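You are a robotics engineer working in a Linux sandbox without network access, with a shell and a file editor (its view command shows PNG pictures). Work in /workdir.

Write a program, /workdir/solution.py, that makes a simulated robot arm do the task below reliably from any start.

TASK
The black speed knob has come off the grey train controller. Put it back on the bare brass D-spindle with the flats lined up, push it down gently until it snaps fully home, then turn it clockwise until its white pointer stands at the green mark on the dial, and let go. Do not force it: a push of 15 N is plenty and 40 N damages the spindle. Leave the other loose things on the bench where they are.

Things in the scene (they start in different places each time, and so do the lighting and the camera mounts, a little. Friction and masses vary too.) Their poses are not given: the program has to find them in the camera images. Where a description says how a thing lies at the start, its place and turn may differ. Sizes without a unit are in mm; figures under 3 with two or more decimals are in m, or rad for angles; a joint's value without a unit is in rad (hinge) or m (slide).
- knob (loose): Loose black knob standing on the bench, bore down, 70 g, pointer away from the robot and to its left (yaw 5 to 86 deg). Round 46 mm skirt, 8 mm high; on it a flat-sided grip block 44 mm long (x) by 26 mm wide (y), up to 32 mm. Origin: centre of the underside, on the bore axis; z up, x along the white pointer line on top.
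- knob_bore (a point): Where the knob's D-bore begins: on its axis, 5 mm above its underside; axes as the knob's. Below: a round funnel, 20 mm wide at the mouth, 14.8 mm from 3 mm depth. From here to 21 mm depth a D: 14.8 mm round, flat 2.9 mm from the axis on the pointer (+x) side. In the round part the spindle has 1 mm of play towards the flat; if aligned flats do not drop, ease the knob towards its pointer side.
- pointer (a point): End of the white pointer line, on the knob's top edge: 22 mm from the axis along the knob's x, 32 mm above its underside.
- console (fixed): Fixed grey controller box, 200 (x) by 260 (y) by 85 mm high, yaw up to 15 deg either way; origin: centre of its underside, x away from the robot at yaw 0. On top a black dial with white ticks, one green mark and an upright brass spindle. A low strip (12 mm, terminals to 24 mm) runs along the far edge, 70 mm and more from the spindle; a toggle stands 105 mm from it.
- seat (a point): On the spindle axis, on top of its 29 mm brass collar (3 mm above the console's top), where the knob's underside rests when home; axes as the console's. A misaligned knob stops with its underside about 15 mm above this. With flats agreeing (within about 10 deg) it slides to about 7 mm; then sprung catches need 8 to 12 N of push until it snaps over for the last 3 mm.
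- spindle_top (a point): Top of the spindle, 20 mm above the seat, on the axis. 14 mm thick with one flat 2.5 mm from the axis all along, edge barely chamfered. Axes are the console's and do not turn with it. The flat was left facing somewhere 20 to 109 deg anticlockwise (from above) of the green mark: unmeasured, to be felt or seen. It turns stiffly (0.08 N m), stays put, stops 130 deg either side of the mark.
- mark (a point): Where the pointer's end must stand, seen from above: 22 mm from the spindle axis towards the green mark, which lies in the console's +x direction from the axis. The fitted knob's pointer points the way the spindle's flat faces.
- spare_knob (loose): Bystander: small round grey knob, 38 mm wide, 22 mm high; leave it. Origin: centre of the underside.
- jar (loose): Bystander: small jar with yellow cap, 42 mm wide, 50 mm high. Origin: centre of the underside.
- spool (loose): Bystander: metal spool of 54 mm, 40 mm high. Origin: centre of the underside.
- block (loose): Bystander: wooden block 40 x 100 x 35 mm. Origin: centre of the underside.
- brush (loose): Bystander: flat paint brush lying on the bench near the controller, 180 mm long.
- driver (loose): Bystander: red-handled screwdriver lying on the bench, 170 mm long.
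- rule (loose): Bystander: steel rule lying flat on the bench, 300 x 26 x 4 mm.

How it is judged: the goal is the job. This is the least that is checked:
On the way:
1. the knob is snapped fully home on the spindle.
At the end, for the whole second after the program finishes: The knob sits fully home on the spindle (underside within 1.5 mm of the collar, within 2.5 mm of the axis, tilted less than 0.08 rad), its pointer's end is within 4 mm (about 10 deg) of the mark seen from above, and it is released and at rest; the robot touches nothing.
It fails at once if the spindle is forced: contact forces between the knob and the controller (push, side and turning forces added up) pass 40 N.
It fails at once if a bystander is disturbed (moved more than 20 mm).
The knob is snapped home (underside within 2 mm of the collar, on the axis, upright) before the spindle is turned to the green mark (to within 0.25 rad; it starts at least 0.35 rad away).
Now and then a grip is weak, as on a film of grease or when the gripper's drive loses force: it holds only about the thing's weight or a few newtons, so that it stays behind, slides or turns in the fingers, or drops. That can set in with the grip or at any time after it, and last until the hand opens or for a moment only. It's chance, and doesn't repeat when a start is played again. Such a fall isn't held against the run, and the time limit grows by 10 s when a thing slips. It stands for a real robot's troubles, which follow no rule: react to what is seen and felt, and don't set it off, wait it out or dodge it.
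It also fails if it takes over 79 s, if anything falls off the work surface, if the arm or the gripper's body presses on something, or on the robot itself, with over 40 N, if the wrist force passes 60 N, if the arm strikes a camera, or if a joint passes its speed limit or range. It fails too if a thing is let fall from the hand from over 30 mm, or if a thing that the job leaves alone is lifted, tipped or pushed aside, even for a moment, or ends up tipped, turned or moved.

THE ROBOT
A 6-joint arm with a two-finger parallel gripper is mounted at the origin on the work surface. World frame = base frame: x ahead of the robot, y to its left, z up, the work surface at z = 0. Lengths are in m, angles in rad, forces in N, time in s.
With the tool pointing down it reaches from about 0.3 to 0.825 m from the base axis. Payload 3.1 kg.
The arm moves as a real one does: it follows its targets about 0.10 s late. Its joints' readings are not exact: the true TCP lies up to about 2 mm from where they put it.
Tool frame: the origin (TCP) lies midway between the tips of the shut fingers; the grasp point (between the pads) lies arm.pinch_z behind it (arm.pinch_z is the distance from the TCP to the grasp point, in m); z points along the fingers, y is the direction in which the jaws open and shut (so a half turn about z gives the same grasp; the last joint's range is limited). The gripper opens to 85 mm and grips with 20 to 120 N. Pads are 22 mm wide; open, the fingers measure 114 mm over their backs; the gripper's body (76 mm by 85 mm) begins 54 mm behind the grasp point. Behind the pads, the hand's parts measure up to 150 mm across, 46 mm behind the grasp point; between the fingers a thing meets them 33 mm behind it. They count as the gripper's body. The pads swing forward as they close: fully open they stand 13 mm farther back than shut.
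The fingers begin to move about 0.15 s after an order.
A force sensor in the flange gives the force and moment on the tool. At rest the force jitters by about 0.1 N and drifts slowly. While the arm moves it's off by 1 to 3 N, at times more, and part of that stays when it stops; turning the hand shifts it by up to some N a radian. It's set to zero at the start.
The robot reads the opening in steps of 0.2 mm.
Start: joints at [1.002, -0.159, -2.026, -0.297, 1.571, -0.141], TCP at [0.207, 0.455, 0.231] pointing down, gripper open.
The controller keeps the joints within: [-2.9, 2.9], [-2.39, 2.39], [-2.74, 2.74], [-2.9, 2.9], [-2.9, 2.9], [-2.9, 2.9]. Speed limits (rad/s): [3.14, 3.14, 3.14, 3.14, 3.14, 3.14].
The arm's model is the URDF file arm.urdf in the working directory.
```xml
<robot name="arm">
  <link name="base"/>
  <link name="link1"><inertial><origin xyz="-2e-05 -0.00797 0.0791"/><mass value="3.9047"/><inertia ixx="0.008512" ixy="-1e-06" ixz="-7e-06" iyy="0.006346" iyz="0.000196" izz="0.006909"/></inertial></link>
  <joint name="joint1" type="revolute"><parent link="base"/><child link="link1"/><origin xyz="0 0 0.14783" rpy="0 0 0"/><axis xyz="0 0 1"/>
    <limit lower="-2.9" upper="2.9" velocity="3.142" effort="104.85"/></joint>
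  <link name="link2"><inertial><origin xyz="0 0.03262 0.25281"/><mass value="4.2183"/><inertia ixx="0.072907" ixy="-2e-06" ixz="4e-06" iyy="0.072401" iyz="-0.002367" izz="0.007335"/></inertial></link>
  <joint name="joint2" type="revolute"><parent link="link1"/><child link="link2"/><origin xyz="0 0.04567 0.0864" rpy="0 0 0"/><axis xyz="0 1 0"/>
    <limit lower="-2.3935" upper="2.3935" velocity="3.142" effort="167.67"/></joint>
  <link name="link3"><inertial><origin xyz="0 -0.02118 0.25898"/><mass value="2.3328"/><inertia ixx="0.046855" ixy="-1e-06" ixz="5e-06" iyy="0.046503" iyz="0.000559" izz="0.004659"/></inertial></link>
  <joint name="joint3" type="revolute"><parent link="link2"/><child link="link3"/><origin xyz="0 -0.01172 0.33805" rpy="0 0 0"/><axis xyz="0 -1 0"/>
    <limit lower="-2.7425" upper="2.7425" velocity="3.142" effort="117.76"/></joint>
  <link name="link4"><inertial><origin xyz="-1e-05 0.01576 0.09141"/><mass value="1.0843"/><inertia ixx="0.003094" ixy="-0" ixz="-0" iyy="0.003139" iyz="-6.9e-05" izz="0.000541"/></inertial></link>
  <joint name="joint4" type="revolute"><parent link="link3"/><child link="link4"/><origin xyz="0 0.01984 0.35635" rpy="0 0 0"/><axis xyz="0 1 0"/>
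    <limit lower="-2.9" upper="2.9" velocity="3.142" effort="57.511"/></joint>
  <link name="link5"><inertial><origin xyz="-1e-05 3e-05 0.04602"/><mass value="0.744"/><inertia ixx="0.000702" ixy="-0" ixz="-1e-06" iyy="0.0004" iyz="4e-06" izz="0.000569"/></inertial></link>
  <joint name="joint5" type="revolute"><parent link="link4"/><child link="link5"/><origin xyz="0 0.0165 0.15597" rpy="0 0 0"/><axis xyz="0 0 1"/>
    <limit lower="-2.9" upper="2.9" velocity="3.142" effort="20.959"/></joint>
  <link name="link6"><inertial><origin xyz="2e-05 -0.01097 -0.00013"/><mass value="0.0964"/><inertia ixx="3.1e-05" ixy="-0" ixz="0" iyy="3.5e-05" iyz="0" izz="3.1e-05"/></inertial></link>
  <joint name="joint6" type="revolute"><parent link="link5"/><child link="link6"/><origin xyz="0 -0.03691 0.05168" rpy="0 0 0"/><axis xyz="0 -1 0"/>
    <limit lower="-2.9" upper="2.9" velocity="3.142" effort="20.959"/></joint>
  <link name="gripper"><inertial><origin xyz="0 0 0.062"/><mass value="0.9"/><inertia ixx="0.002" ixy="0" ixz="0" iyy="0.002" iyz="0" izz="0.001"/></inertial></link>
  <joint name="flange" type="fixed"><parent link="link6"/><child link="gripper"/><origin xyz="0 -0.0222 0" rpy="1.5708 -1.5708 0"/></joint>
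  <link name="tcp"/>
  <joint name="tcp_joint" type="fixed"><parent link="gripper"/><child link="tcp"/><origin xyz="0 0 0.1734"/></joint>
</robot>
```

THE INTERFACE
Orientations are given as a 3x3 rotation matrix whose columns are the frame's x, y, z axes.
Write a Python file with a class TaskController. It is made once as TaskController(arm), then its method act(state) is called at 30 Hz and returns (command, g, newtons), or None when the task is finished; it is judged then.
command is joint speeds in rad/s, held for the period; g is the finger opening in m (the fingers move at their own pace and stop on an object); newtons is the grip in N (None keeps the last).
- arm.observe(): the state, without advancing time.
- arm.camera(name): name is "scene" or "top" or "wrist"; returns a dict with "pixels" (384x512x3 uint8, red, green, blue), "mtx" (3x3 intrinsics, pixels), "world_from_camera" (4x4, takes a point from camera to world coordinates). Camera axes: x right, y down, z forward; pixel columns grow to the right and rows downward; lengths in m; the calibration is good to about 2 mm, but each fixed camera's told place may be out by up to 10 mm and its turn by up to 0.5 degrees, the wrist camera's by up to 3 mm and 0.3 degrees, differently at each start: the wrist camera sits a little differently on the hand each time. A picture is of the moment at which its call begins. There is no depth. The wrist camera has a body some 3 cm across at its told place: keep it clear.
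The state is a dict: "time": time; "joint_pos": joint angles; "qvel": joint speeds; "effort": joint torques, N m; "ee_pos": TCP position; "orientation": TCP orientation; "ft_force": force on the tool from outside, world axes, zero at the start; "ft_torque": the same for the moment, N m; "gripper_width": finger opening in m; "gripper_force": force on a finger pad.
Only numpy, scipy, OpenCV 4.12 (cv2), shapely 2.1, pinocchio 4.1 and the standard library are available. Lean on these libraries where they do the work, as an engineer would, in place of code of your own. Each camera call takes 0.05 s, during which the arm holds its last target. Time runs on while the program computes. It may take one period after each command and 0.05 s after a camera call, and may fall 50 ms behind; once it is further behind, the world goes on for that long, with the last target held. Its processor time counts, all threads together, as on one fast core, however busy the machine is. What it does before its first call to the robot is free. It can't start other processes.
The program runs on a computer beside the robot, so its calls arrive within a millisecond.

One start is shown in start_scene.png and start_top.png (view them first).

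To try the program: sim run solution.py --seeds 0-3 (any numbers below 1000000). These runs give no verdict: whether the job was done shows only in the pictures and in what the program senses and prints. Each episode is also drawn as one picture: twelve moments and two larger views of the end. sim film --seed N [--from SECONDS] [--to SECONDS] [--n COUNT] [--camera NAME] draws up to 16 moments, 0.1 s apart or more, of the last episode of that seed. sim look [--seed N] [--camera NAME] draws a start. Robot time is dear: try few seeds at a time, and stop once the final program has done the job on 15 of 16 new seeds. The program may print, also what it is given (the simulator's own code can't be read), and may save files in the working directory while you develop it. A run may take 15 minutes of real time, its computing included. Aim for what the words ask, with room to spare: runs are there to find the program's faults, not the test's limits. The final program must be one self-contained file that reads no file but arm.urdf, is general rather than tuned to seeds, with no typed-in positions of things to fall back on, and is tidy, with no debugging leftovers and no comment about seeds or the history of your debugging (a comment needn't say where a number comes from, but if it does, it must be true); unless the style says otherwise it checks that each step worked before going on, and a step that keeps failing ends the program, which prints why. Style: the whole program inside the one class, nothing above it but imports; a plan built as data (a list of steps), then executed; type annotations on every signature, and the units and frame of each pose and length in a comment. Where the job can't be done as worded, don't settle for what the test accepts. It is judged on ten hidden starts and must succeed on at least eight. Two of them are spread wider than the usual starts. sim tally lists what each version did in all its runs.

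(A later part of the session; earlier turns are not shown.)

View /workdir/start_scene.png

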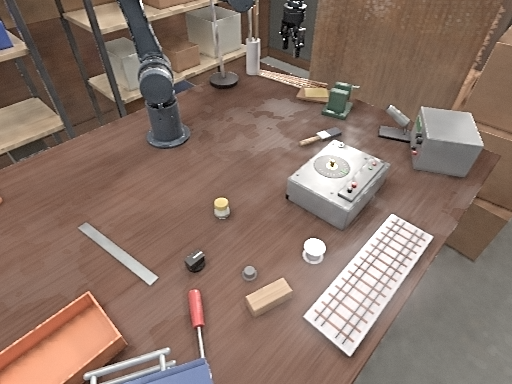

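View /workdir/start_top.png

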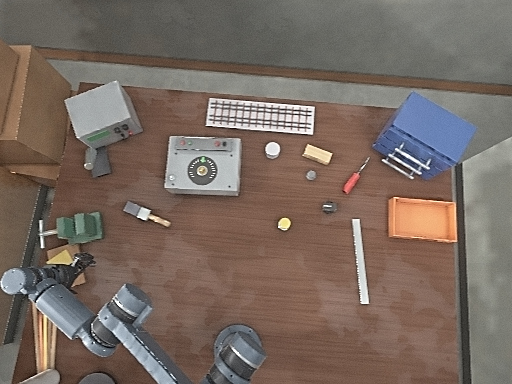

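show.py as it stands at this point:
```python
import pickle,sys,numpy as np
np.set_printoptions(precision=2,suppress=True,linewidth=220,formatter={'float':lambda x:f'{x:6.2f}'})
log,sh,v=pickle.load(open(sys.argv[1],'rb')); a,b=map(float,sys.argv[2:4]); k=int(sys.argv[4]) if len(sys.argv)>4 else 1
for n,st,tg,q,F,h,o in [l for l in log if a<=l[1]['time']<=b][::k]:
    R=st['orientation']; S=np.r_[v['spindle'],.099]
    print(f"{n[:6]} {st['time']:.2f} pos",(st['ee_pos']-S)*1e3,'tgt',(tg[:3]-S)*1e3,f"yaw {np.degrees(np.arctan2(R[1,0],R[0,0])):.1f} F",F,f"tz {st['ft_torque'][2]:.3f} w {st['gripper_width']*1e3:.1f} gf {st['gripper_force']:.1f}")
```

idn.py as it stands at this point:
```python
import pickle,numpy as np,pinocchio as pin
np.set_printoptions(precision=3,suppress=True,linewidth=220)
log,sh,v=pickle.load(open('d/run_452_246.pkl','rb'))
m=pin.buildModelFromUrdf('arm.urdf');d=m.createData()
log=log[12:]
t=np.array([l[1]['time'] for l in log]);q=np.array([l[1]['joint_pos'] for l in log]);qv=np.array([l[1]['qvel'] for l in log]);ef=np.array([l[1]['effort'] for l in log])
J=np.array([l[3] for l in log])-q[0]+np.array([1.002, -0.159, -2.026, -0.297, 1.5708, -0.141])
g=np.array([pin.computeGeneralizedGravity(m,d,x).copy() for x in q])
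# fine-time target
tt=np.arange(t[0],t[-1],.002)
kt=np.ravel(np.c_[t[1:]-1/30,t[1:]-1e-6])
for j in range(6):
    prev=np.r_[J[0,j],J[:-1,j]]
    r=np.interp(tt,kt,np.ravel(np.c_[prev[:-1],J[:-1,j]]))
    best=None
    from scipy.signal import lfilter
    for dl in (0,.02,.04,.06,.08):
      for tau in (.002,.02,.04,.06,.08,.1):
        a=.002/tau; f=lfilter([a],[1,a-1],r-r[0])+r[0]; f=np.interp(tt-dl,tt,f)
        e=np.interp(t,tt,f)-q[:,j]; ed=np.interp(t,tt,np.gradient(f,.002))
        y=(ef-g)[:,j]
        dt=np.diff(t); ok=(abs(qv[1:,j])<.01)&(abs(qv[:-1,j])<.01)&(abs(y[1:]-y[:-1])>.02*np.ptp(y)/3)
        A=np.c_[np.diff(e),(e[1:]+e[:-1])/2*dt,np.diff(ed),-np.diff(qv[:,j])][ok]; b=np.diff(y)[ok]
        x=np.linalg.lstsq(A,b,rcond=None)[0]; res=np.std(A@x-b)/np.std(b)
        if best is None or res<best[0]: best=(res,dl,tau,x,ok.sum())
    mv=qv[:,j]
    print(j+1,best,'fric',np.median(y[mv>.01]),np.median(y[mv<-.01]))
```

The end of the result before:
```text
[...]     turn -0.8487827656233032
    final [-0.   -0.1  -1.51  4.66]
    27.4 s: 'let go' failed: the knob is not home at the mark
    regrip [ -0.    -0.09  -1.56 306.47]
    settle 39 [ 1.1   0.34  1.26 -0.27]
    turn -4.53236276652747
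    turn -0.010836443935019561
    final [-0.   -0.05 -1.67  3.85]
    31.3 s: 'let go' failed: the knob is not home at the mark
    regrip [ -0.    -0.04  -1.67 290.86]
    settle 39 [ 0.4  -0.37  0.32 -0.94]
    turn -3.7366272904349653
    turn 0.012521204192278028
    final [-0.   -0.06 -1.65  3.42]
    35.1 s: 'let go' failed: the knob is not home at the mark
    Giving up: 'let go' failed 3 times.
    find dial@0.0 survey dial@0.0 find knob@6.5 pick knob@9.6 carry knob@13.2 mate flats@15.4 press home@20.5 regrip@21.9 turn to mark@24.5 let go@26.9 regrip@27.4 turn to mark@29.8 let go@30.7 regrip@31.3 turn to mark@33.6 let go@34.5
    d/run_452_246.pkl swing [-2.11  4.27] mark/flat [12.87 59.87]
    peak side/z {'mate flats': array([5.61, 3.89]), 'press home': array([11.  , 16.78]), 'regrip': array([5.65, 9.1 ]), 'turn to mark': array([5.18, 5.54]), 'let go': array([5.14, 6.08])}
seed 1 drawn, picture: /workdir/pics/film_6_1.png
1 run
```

```bash
cd /workdir; python show.py d/run_452_246.pkl 15.3 28 3; python - <<'E'
import pickle,numpy as np,cv2
log,sh,v=pickle.load(open('d/run_452_246.pkl','rb'))
w=[s for s in sh if s[0]=='wrist'][8:]
im=[]
for n,cur,st,c in w[:12]:
    i=c['pixels'][...,::-1].copy(); cv2.putText(i,f"{cur} {st['time']:.1f}",(5,20),0,.6,(0,255,255),2); im.append(i)
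cv2.imwrite('m.png',np.vstack([np.hstack(im[j:j+3]) for j in range(0,12,3)]))
E
```

View /workdir/m.png

```text
carry  15.30 pos [  0.22  -8.66  46.36] tgt [  0.47  -0.71  46.00] yaw 60.8 F [ -3.72   5.28  -1.41] tz -0.006 w 24.9 gf 53.6
carry  15.40 pos [ -1.78  -0.72  46.26] tgt [  0.20   0.35  46.00] yaw 60.4 F [ -2.52   4.35  -0.53] tz 0.003 w 24.9 gf 53.6
mate f 15.55 pos [ -1.20   0.91  45.89] tgt [  0.20   0.35  45.25] yaw 60.0 F [ -2.72   3.31  -0.81] tz 0.005 w 24.9 gf 53.6
mate f 15.65 pos [ -0.62   1.15  45.32] tgt [  0.20   0.35  41.68] yaw 60.0 F [ -3.11   3.28  -1.01] tz -0.008 w 24.9 gf 53.6
mate f 15.75 pos [ -0.18   1.34  42.57] tgt [  0.20   0.35  36.01] yaw 60.0 F [ -3.27   4.56  -0.83] tz 0.012 w 24.9 gf 53.6
mate f 15.85 pos [ -0.68   1.15  36.47] tgt [  0.20   0.35  30.80] yaw 60.0 F [ -3.11   3.96  -0.06] tz 0.004 w 24.9 gf 53.6
mate f 15.95 pos [ -1.04   1.00  30.63] tgt [  0.20   0.35  28.24] yaw 60.0 F [ -2.82   3.49  -0.47] tz -0.004 w 24.9 gf 53.6
mate f 16.05 pos [ -1.12   0.97  27.44] tgt [  0.20   0.35  28.00] yaw 60.0 F [ -3.21   3.74  -0.58] tz -0.000 w 24.9 gf 53.6
mate f 16.15 pos [ -0.69   0.77  27.13] tgt [  0.20   0.35  28.00] yaw 60.0 F [ -2.70   3.59  -0.24] tz -0.001 w 24.9 gf 53.6
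mate f 16.25 pos [ -0.45   0.50  27.20] tgt [  0.20   0.35  28.00] yaw 59.9 F [ -3.21   3.63  -0.42] tz 0.008 w 24.9 gf 53.6
mate f 16.35 pos [ -0.34   0.30  27.21] tgt [  0.20   0.35  28.00] yaw 59.9 F [ -3.24   3.63  -0.36] tz 0.004 w 24.9 gf 53.6
mate f 16.45 pos [ -0.28   0.20  27.22] tgt [  0.20   0.35  28.00] yaw 59.9 F [ -2.95   3.71  -0.29] tz 0.008 w 24.9 gf 53.6
mate f 16.55 pos [ -0.25   0.15  27.23] tgt [  0.20   0.35  28.00] yaw 59.9 F [ -3.58   4.07  -0.37] tz 0.001 w 24.9 gf 53.6
mate f 16.65 pos [ -0.25   0.14  27.21] tgt [  0.20   0.35  28.00] yaw 59.9 F [ -3.04   3.87  -0.20] tz 0.007 w 24.9 gf 53.6
mate f 16.75 pos [ -0.25   0.13  27.21] tgt [  0.20   0.35  28.00] yaw 59.9 F [ -3.48   3.90   0.10] tz 0.005 w 24.9 gf 53.6
mate f 16.85 pos [ -0.25   0.13  27.20] tgt [  0.20   0.35  28.00] yaw 59.9 F [ -3.46   3.83  -0.22] tz 0.008 w 24.9 gf 53.6
mate f 16.95 pos [ -0.25   0.14  27.21] tgt [  0.20   0.35  28.00] yaw 59.9 F [ -3.60   3.49  -0.24] tz 0.001 w 24.9 gf 53.6
mate f 17.05 pos [ -0.24   0.13  27.21] tgt [  0.20   0.35  28.00] yaw 59.9 F [ -3.27   3.73  -0.11] tz 0.002 w 24.9 gf 53.6
mate f 17.15 pos [ -0.25   0.13  27.21] tgt [  0.20   0.35  28.00] yaw 59.9 F [ -3.02   3.83  -0.34] tz 0.010 w 24.9 gf 53.6
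mate f 17.25 pos [ -0.24   0.14  27.22] tgt [  0.20   0.35  28.00] yaw 59.9 F [ -3.09   3.83  -0.31] tz -0.001 w 24.9 gf 53.6
mate f 17.35 pos [ -0.24   0.13  27.22] tgt [  0.20   0.35  28.00] yaw 59.9 F [ -3.28   3.90  -0.60] tz 0.006 w 24.9 gf 53.6
mate f 17.45 pos [ -0.25   0.13  27.21] tgt [  0.20   0.35  28.00] yaw 59.9 F [ -3.39   4.10  -0.00] tz 0.005 w 24.9 gf 53.6
mate f 17.55 pos [ -0.25   0.13  27.21] tgt [  0.20   0.35  27.74] yaw 59.9 F [  0.01  -0.19  -0.03] tz 0.006 w 24.9 gf 53.6
mate f 17.65 pos [ -0.24   0.12  27.21] tgt [  0.20   0.35  26.95] yaw 59.9 F [ -0.01  -0.20  -0.14] tz 0.009 w 24.9 gf 53.6
mate f 17.75 pos [  0.20   0.29  27.32] tgt [  0.20   0.35  26.17] yaw 59.9 F [  0.41  -0.12   0.43] tz 0.006 w 24.9 gf 53.6
mate f 17.85 pos [  0.59   0.44  26.89] tgt [  0.20   0.35  25.39] yaw 59.9 F [  0.59   0.38   0.25] tz 0.006 w 24.9 gf 53.6
mate f 17.95 pos [  0.99   0.59  26.48] tgt [  0.20   0.35  24.62] yaw 59.9 F [  0.09   0.32  -0.01] tz 0.008 w 24.9 gf 53.6
mate f 18.05 pos [  0.88   0.57  25.52] tgt [  0.20   0.35  23.85] yaw 59.9 F [  0.42   0.39  -0.00] tz 0.006 w 24.9 gf 53.6
mate f 18.15 pos [  0.49   0.41  24.20] tgt [  0.20   0.35  23.06] yaw 59.9 F [  0.60  -0.11  -0.21] tz 0.000 w 24.9 gf 53.6
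mate f 18.25 pos [  0.31   0.34  23.18] tgt [  0.20   0.35  22.30] yaw 59.9 F [  0.90  -0.50   0.38] tz -0.004 w 24.9 gf 53.6
mate f 18.35 pos [  0.20   0.30  22.28] tgt [  0.20   0.35  21.54] yaw 59.9 F [  0.82  -0.33   0.23] tz -0.000 w 24.9 gf 53.6
mate f 18.45 pos [  0.14   0.28  21.44] tgt [  0.20   0.35  20.77] yaw 59.9 F [ -0.15   0.01   0.15] tz 0.004 w 24.9 gf 53.6
mate f 18.55 pos [  0.10   0.26  20.62] tgt [  0.20   0.35  20.00] yaw 59.9 F [  0.21  -0.06   0.11] tz 0.003 w 24.9 gf 53.6
mate f 18.65 pos [  0.08   0.25  19.83] tgt [  0.20   0.35  19.21] yaw 59.9 F [  0.51  -0.03  -0.12] tz -0.003 w 24.9 gf 53.6
mate f 18.75 pos [  0.07   0.25  19.04] tgt [  0.20   0.35  18.43] yaw 59.9 F [  0.71  -0.50   0.15] tz -0.008 w 24.9 gf 53.6
mate f 18.85 pos [  0.06   0.25  18.24] tgt [  0.20   0.35  17.65] yaw 59.9 F [  1.11  -0.01   0.11] tz -0.004 w 24.9 gf 53.6
mate f 18.95 pos [  0.05   0.25  17.45] tgt [  0.20   0.35  16.86] yaw 59.9 F [  1.02  -0.43  -0.42] tz -0.000 w 24.9 gf 53.6
mate f 19.05 pos [  0.06   0.24  16.67] tgt [  0.20   0.35  16.07] yaw 59.9 F [  0.78  -0.16  -0.32] tz -0.008 w 24.9 gf 53.6
mate f 19.15 pos [  0.05   0.24  15.87] tgt [  0.20   0.35  15.27] yaw 59.9 F [  0.54  -0.84  -0.46] tz 0.004 w 24.9 gf 53.6
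mate f 19.25 pos [  0.04   0.25  15.07] tgt [  0.20   0.35  14.50] yaw 59.9 F [  0.85  -0.75   0.55] tz -0.004 w 24.9 gf 53.6
mate f 19.35 pos [  0.04   0.25  14.29] tgt [  0.20   0.35  13.71] yaw 59.9 F [  0.81  -0.07  -0.33] tz -0.010 w 24.9 gf 53.6
mate f 19.45 pos [  0.05   0.25  13.51] tgt [  0.20   0.35  12.92] yaw 59.9 F [  0.89  -0.95  -0.01] tz -0.005 w 24.9 gf 53.6
mate f 19.55 pos [  0.05   0.24  12.71] tgt [  0.20   0.34  12.12] yaw 59.9 F [  0.78  -0.26  -0.33] tz -0.010 w 24.9 gf 53.6
mate f 19.65 pos [  0.04   0.25  11.92] tgt [  0.20   0.34  11.33] yaw 59.9 F [  0.58  -0.31  -0.14] tz -0.003 w 24.9 gf 53.6
mate f 19.75 pos [  0.05   0.24  11.13] tgt [  0.20   0.34  10.54] yaw 59.9 F [  0.21  -0.62  -0.19] tz 0.001 w 24.9 gf 53.6
mate f 19.85 pos [  0.08   0.14  10.34] tgt [  0.20   0.34   9.75] yaw 59.9 F [  0.43  -0.70  -0.29] tz -0.004 w 24.9 gf 53.6
mate f 19.95 pos [  0.08   0.12   9.55] tgt [  0.20   0.34   8.96] yaw 59.9 F [  0.37  -0.23  -0.17] tz 0.005 w 24.9 gf 53.6
mate f 20.05 pos [  0.08   0.12   8.76] tgt [  0.20   0.34   8.17] yaw 59.9 F [  0.06  -0.23  -0.31] tz -0.004 w 24.9 gf 53.6
mate f 20.15 pos [  0.09   0.12   7.97] tgt [  0.20   0.34   7.37] yaw 59.9 F [  0.08  -0.28  -0.41] tz 0.006 w 24.9 gf 53.6
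mate f 20.25 pos [  0.11   0.11   7.19] tgt [  0.20   0.34   6.58] yaw 59.9 F [  0.67  -0.31  -0.13] tz 0.004 w 24.9 gf 53.6
mate f 20.35 pos [  0.37   0.03   6.73] tgt [  0.20   0.34   5.86] yaw 59.9 F [ -0.62  -0.96   2.11] tz 0.007 w 24.9 gf 53.8
mate f 20.45 pos [  0.66  -0.02   6.41] tgt [  0.20   0.34   5.30] yaw 59.9 F [ -1.24  -0.94   3.89] tz -0.006 w 24.9 gf 54.1
press  20.55 pos [  0.77  -0.17   5.90] tgt [  0.17   0.32   4.50] yaw 59.9 F [ -1.80  -1.43   5.33] tz -0.002 w 24.9 gf 54.2
press  20.65 pos [  0.45  -0.52   4.58] tgt [  0.15   0.30   3.70] yaw 59.9 F [ -0.16  -0.58   2.56] tz 0.021 w 24.9 gf 54.0
press  20.75 pos [  0.20  -0.36   3.44] tgt [  0.15   0.30   2.90] yaw 59.9 F [  0.29  -0.83   2.31] tz 0.016 w 24.9 gf 53.9
press  20.85 pos [ -0.09  -0.23   2.27] tgt [  0.15   0.30   2.10] yaw 59.9 F [  1.63  -0.03  -0.57] tz 0.018 w 24.9 gf 53.7
press  20.95 pos [ -0.21  -0.15   1.34] tgt [  0.17   0.30   1.30] yaw 59.9 F [  2.08  -0.02  -1.64] tz 0.018 w 24.9 gf 53.6
press  21.05 pos [ -0.13  -0.18   0.64] tgt [  0.21   0.31   0.50] yaw 59.9 F [  2.15   0.02  -1.03] tz 0.014 w 24.9 gf 53.5
press  21.15 pos [ -0.12  -0.10  -0.02] tgt [  0.21   0.31  -0.30] yaw 59.9 F [  0.70  -0.56  -0.86] tz -0.007 w 24.9 gf 53.5
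press  21.25 pos [  0.30   0.17  -0.13] tgt [  0.21   0.31  -1.10] yaw 59.9 F [  0.58  -0.64   2.03] tz -0.006 w 24.9 gf 53.9
press  21.35 pos [  0.69   0.38  -0.22] tgt [  0.19   0.29  -1.85] yaw 59.9 F [ -3.51  -1.75   8.29] tz -0.007 w 24.9 gf 54.7
press  21.45 pos [  0.83   0.43  -0.31] tgt [ -0.02   0.19  -1.82] yaw 59.9 F [ -9.72  -4.44  15.79] tz -0.020 w 24.9 gf 55.6
press  21.55 pos [  0.80   0.39  -0.27] tgt [ -0.25   0.10  -1.05] yaw 59.9 F [ -6.84  -2.41  12.88] tz -0.022 w 24.9 gf 55.4
press  21.65 pos [  0.78   0.37  -0.23] tgt [ -0.37   0.05  -0.47] yaw 59.8 F [ -5.23  -1.94  10.36] tz -0.004 w 24.9 gf 55.0
press  21.75 pos [  0.75   0.35  -0.24] tgt [ -0.48   0.00   0.10] yaw 59.8 F [ -3.61  -1.55  10.69] tz -0.001 w 24.9 gf 54.9
press  21.85 pos [  0.69   0.31  -0.19] tgt [ -0.50  -0.01   0.58] yaw 59.8 F [ -0.34  -0.27   7.70] tz -0.003 w 24.9 gf 54.6
regrip 21.95 pos [  0.61   0.27  -0.17] tgt [ -0.50  -0.01   0.80] yaw 59.8 F [  1.58   0.43   6.02] tz 0.000 w 24.9 gf 54.4
regrip 22.05 pos [  0.58   0.25  -0.16] tgt [ -0.50  -0.01   0.80] yaw 59.8 F [  1.82   0.23   6.02] tz 0.008 w 24.9 gf 54.4
regrip 22.15 pos [ -0.44  -0.14  -1.50] tgt [ -0.50  -0.01   0.80] yaw 59.8 F [  0.32   0.20  -0.52] tz 0.004 w 30.9 gf 0.0
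regrip 22.25 pos [ -0.53  -0.18  -1.24] tgt [ -0.50  -0.01   0.80] yaw 59.8 F [  0.83  -0.22   0.61] tz -0.004 w 45.0 gf 0.0
regrip 22.35 pos [ -0.70  -0.24  -0.94] tgt [ -0.50  -0.01   0.80] yaw 59.8 F [  0.70  -0.28   0.96] tz -0.002 w 46.0 gf 0.0
regrip 22.45 pos [ -0.70  -0.23  -0.40] tgt [ -0.49  -0.01   0.81] yaw 59.8 F [  0.66  -0.14   0.19] tz 0.005 w 46.0 gf 0.0
regrip 22.60 pos [ -0.68  -0.23   0.04] tgt [ -0.18  -0.00   0.93] yaw 59.8 F [  0.50   0.39   0.84] tz 0.003 w 46.0 gf 0.0
regrip 22.70 pos [ -0.51  -0.88  -0.11] tgt [  0.00   0.00   1.00] yaw 59.7 F [  0.52  -0.48   0.51] tz 0.004 w 46.0 gf 0.0
regrip 22.80 pos [ -0.47  -1.23  -0.23] tgt [  0.00   0.00   1.00] yaw 59.6 F [  0.50   0.42   0.36] tz 0.006 w 46.0 gf 0.0
regrip 22.90 pos [ -0.50  -1.24  -0.27] tgt [  0.00   0.00   1.00] yaw 59.6 F [  0.91   0.39   0.51] tz -0.002 w 46.0 gf 0.0
regrip 23.00 pos [ -0.51  -1.24  -0.27] tgt [  0.00   0.00   1.00] yaw 59.6 F [  0.51   0.25   0.52] tz 0.004 w 46.0 gf 0.0
regrip 23.10 pos [ -0.51  -1.24  -0.28] tgt [  0.00   0.00   1.00] yaw 59.6 F [  0.50   0.40   0.53] tz 0.011 w 46.0 gf 0.0
regrip 23.20 pos [ -0.21  -1.14   0.04] tgt [  0.00   0.00   1.00] yaw 59.6 F [  0.92   0.63   0.53] tz 0.011 w 46.0 gf 0.0
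regrip 23.30 pos [  0.11  -1.02   0.39] tgt [  0.00   0.00   1.00] yaw 59.6 F [  0.82   0.51   0.32] tz 0.002 w 46.0 gf 0.0
regrip 23.40 pos [  0.20  -0.98   0.48] tgt [  0.00   0.00   1.00] yaw 59.6 F [  0.91   0.05   0.27] tz 0.005 w 46.0 gf 0.0
regrip 23.50 pos [  0.25  -0.97   0.53] tgt [  0.00   0.00   1.00] yaw 59.6 F [  0.39   0.36   0.43] tz -0.002 w 46.0 gf 0.0
regrip 23.60 pos [  0.21  -0.83   0.56] tgt [  0.00   0.00   1.00] yaw 59.6 F [  0.83   0.04   0.51] tz 0.005 w 46.0 gf 0.0
regrip 23.70 pos [  0.07  -0.60   0.57] tgt [  0.00   0.00   1.00] yaw 59.6 F [  0.83   0.28   0.09] tz -0.004 w 46.0 gf 0.0
regrip 23.80 pos [ -0.07  -0.34   0.57] tgt [  0.00   0.00   1.00] yaw 59.7 F [  0.82   0.03   0.37] tz 0.003 w 46.0 gf 0.0
regrip 23.90 pos [ -0.15  -0.20   0.56] tgt [  0.00   0.00   1.00] yaw 59.7 F [  0.96  -0.24   0.38] tz -0.004 w 46.0 gf 0.0
regrip 24.00 pos [ -0.18  -0.14   0.57] tgt [  0.00   0.00   1.00] yaw 59.7 F [  0.02   0.31   0.05] tz 0.004 w 46.0 gf 0.0
regrip 24.10 pos [ -0.20  -0.11   0.57] tgt [  0.00   0.00   1.00] yaw 59.7 F [ -0.26  -0.46   0.09] tz 0.001 w 46.0 gf 0.0
regrip 24.20 pos [ -0.19  -0.10   0.58] tgt [  0.00   0.00   1.00] yaw 59.7 F [  0.00  -0.10   0.06] tz -0.000 w 40.1 gf 0.0
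regrip 24.30 pos [ -0.09  -0.20   0.65] tgt [  0.00   0.00   1.00] yaw 59.7 F [ -2.25  -2.03   7.55] tz 0.006 w 25.4 gf 22.9
regrip 24.40 pos [  0.12  -0.29   0.82] tgt [  0.00   0.00   1.00] yaw 59.7 F [ -0.25   0.05   0.90] tz 0.004 w 24.9 gf 52.5
turn t 24.50 pos [  0.14  -0.32   0.84] tgt [  0.00   0.00   0.99] yaw 59.7 F [ -0.27   0.02   0.41] tz 0.001 w 24.9 gf 52.6
turn t 24.65 pos [  0.15  -0.32   0.84] tgt [  0.00   0.00   0.94] yaw 59.7 F [ -0.37   0.23   0.28] tz -0.012 w 24.9 gf 52.5
turn t 24.75 pos [  0.16  -0.32   0.85] tgt [  0.00   0.00   0.91] yaw 59.3 F [ -0.18   0.16   0.02] tz 0.008 w 24.9 gf 52.5
turn t 24.85 pos [  0.16  -0.32   0.85] tgt [  0.00   0.00   0.88] yaw 58.4 F [ -0.04  -0.70   0.91] tz 0.006 w 24.9 gf 52.5
turn t 24.95 pos [  0.15  -0.32   0.84] tgt [  0.00   0.00   0.84] yaw 56.9 F [ -0.21   0.01   0.16] tz 0.005 w 24.9 gf 52.5
turn t 25.05 pos [  0.16  -0.31   0.86] tgt [  0.00   0.00   0.81] yaw 55.0 F [ -0.62  -0.35   0.54] tz 0.004 w 24.9 gf 52.5
turn t 25.15 pos [  0.11  -0.10   0.86] tgt [  0.00   0.00   0.76] yaw 52.6 F [  1.52   0.76  -0.23] tz 0.023 w 24.9 gf 52.5
turn t 25.25 pos [  0.17  -0.08   0.89] tgt [  0.06   0.03   0.62] yaw 50.1 F [  3.95   1.90  -2.05] tz 0.097 w 24.9 gf 52.2
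turn t 25.35 pos [  0.22  -0.06   0.88] tgt [  0.15   0.07   0.46] yaw 47.0 F [  3.06   1.06  -0.90] tz 0.097 w 24.9 gf 52.3
turn t 25.45 pos [  0.36  -0.08   0.85] tgt [  0.17   0.07   0.44] yaw 43.7 F [  0.04  -0.60   1.06] tz 0.085 w 24.9 gf 52.5
turn t 25.55 pos [  0.37  -0.09   0.84] tgt [  0.17   0.07   0.42] yaw 40.2 F [ -0.12  -0.89   0.29] tz 0.088 w 24.9 gf 52.6
turn t 25.65 pos [  0.38  -0.10   0.84] tgt [  0.17   0.07   0.44] yaw 36.6 F [ -0.41  -0.22   1.15] tz 0.079 w 24.9 gf 52.6
turn t 25.75 pos [  0.38  -0.11   0.84] tgt [  0.17   0.07   0.44] yaw 33.0 F [  0.11  -0.16   0.99] tz 0.081 w 24.9 gf 52.6
turn t 25.85 pos [  0.39  -0.13   0.84] tgt [  0.17   0.07   0.46] yaw 29.6 F [  0.59   0.19   1.39] tz 0.086 w 24.9 gf 52.6
turn t 25.95 pos [  0.39  -0.13   0.84] tgt [  0.17   0.07   0.49] yaw 26.3 F [  0.48   0.18   2.03] tz 0.083 w 24.9 gf 52.6
turn t 26.05 pos [  0.40  -0.15   0.84] tgt [  0.17   0.07   0.52] yaw 23.3 F [  0.84  -0.66   1.64] tz 0.067 w 24.9 gf 52.6
turn t 26.15 pos [  0.40  -0.15   0.84] tgt [  0.17   0.07   0.52] yaw 20.6 F [ -0.48  -0.33   0.90] tz 0.079 w 24.9 gf 52.6
turn t 26.25 pos [  0.41  -0.17   0.85] tgt [  0.17   0.07   0.53] yaw 18.3 F [  0.62  -0.35   0.93] tz 0.083 w 24.9 gf 52.6
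turn t 26.35 pos [  0.41  -0.17   0.85] tgt [  0.17   0.07   0.54] yaw 16.5 F [  0.34  -0.61   1.24] tz 0.071 w 24.9 gf 52.6
turn t 26.45 pos [  0.42  -0.17   0.85] tgt [  0.17   0.07   0.56] yaw 15.1 F [ -0.49  -0.52   1.28] tz 0.069 w 24.9 gf 52.6
turn t 26.55 pos [  0.42  -0.17   0.86] tgt [  0.17   0.07   0.58] yaw 14.3 F [ -0.27  -0.82   1.27] tz 0.061 w 24.9 gf 52.6
turn t 26.65 pos [  0.41  -0.18   0.84] tgt [  0.17   0.07   0.60] yaw 14.0 F [ -0.12  -0.55   1.74] tz 0.064 w 24.9 gf 52.6
turn t 26.75 pos [  0.41  -0.18   0.85] tgt [  0.17   0.07   0.62] yaw 14.0 F [ -0.15  -0.57   1.28] tz 0.061 w 24.9 gf 52.6
let go 26.85 pos [  0.41  -0.18   0.84] tgt [  0.17   0.07   0.64] yaw 14.0 F [ -0.03  -0.42   1.65] tz 0.064 w 24.9 gf 52.6
let go 27.05 pos [  0.42  -0.18   0.85] tgt [  0.17   0.07   0.64] yaw 14.0 F [ -0.17  -0.43   1.81] tz 0.058 w 24.9 gf 52.6
let go 27.15 pos [  0.08  -0.22   0.41] tgt [  0.17   0.07   0.64] yaw 13.9 F [ -0.98  -0.95  -1.23] tz -0.022 w 30.9 gf 0.0
let go 27.25 pos [  0.12  -0.12   0.49] tgt [  0.17   0.07   0.64] yaw 13.9 F [ -0.69  -0.11  -0.50] tz -0.008 w 45.0 gf 0.0
let go 27.35 pos [  0.21  -0.03   0.65] tgt [  0.17   0.07   0.64] yaw 13.9 F [ -0.59  -0.09   0.13] tz -0.010 w 46.0 gf 0.0
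regrip 27.45 pos [  0.27   0.03   0.78] tgt [  0.16   0.07   0.65] yaw 13.9 F [ -0.10   0.37  -0.65] tz -0.010 w 46.0 gf 0.0
regrip 27.65 pos [  0.27   0.03   0.77] tgt [  0.06   0.03   0.87] yaw 14.0 F [ -0.38  -0.14  -0.36] tz -0.008 w 46.0 gf 0.0
regrip 27.75 pos [ -0.50  -0.24  -0.09] tgt [  0.00   0.00   1.00] yaw 15.8 F [ -0.72   0.66   0.19] tz -0.003 w 46.0 gf 0.0
regrip 27.85 pos [ -1.21  -0.52  -0.83] tgt [  0.00   0.00   1.00] yaw 17.2 F [ -0.39   0.63   0.05] tz -0.002 w 46.0 gf 0.0
regrip 27.95 pos [ -1.21  -0.52  -0.83] tgt [  0.00   0.00   1.00] yaw 17.5 F [ -0.33   0.40  -0.40] tz 0.004 w 46.0 gf 0.0
```

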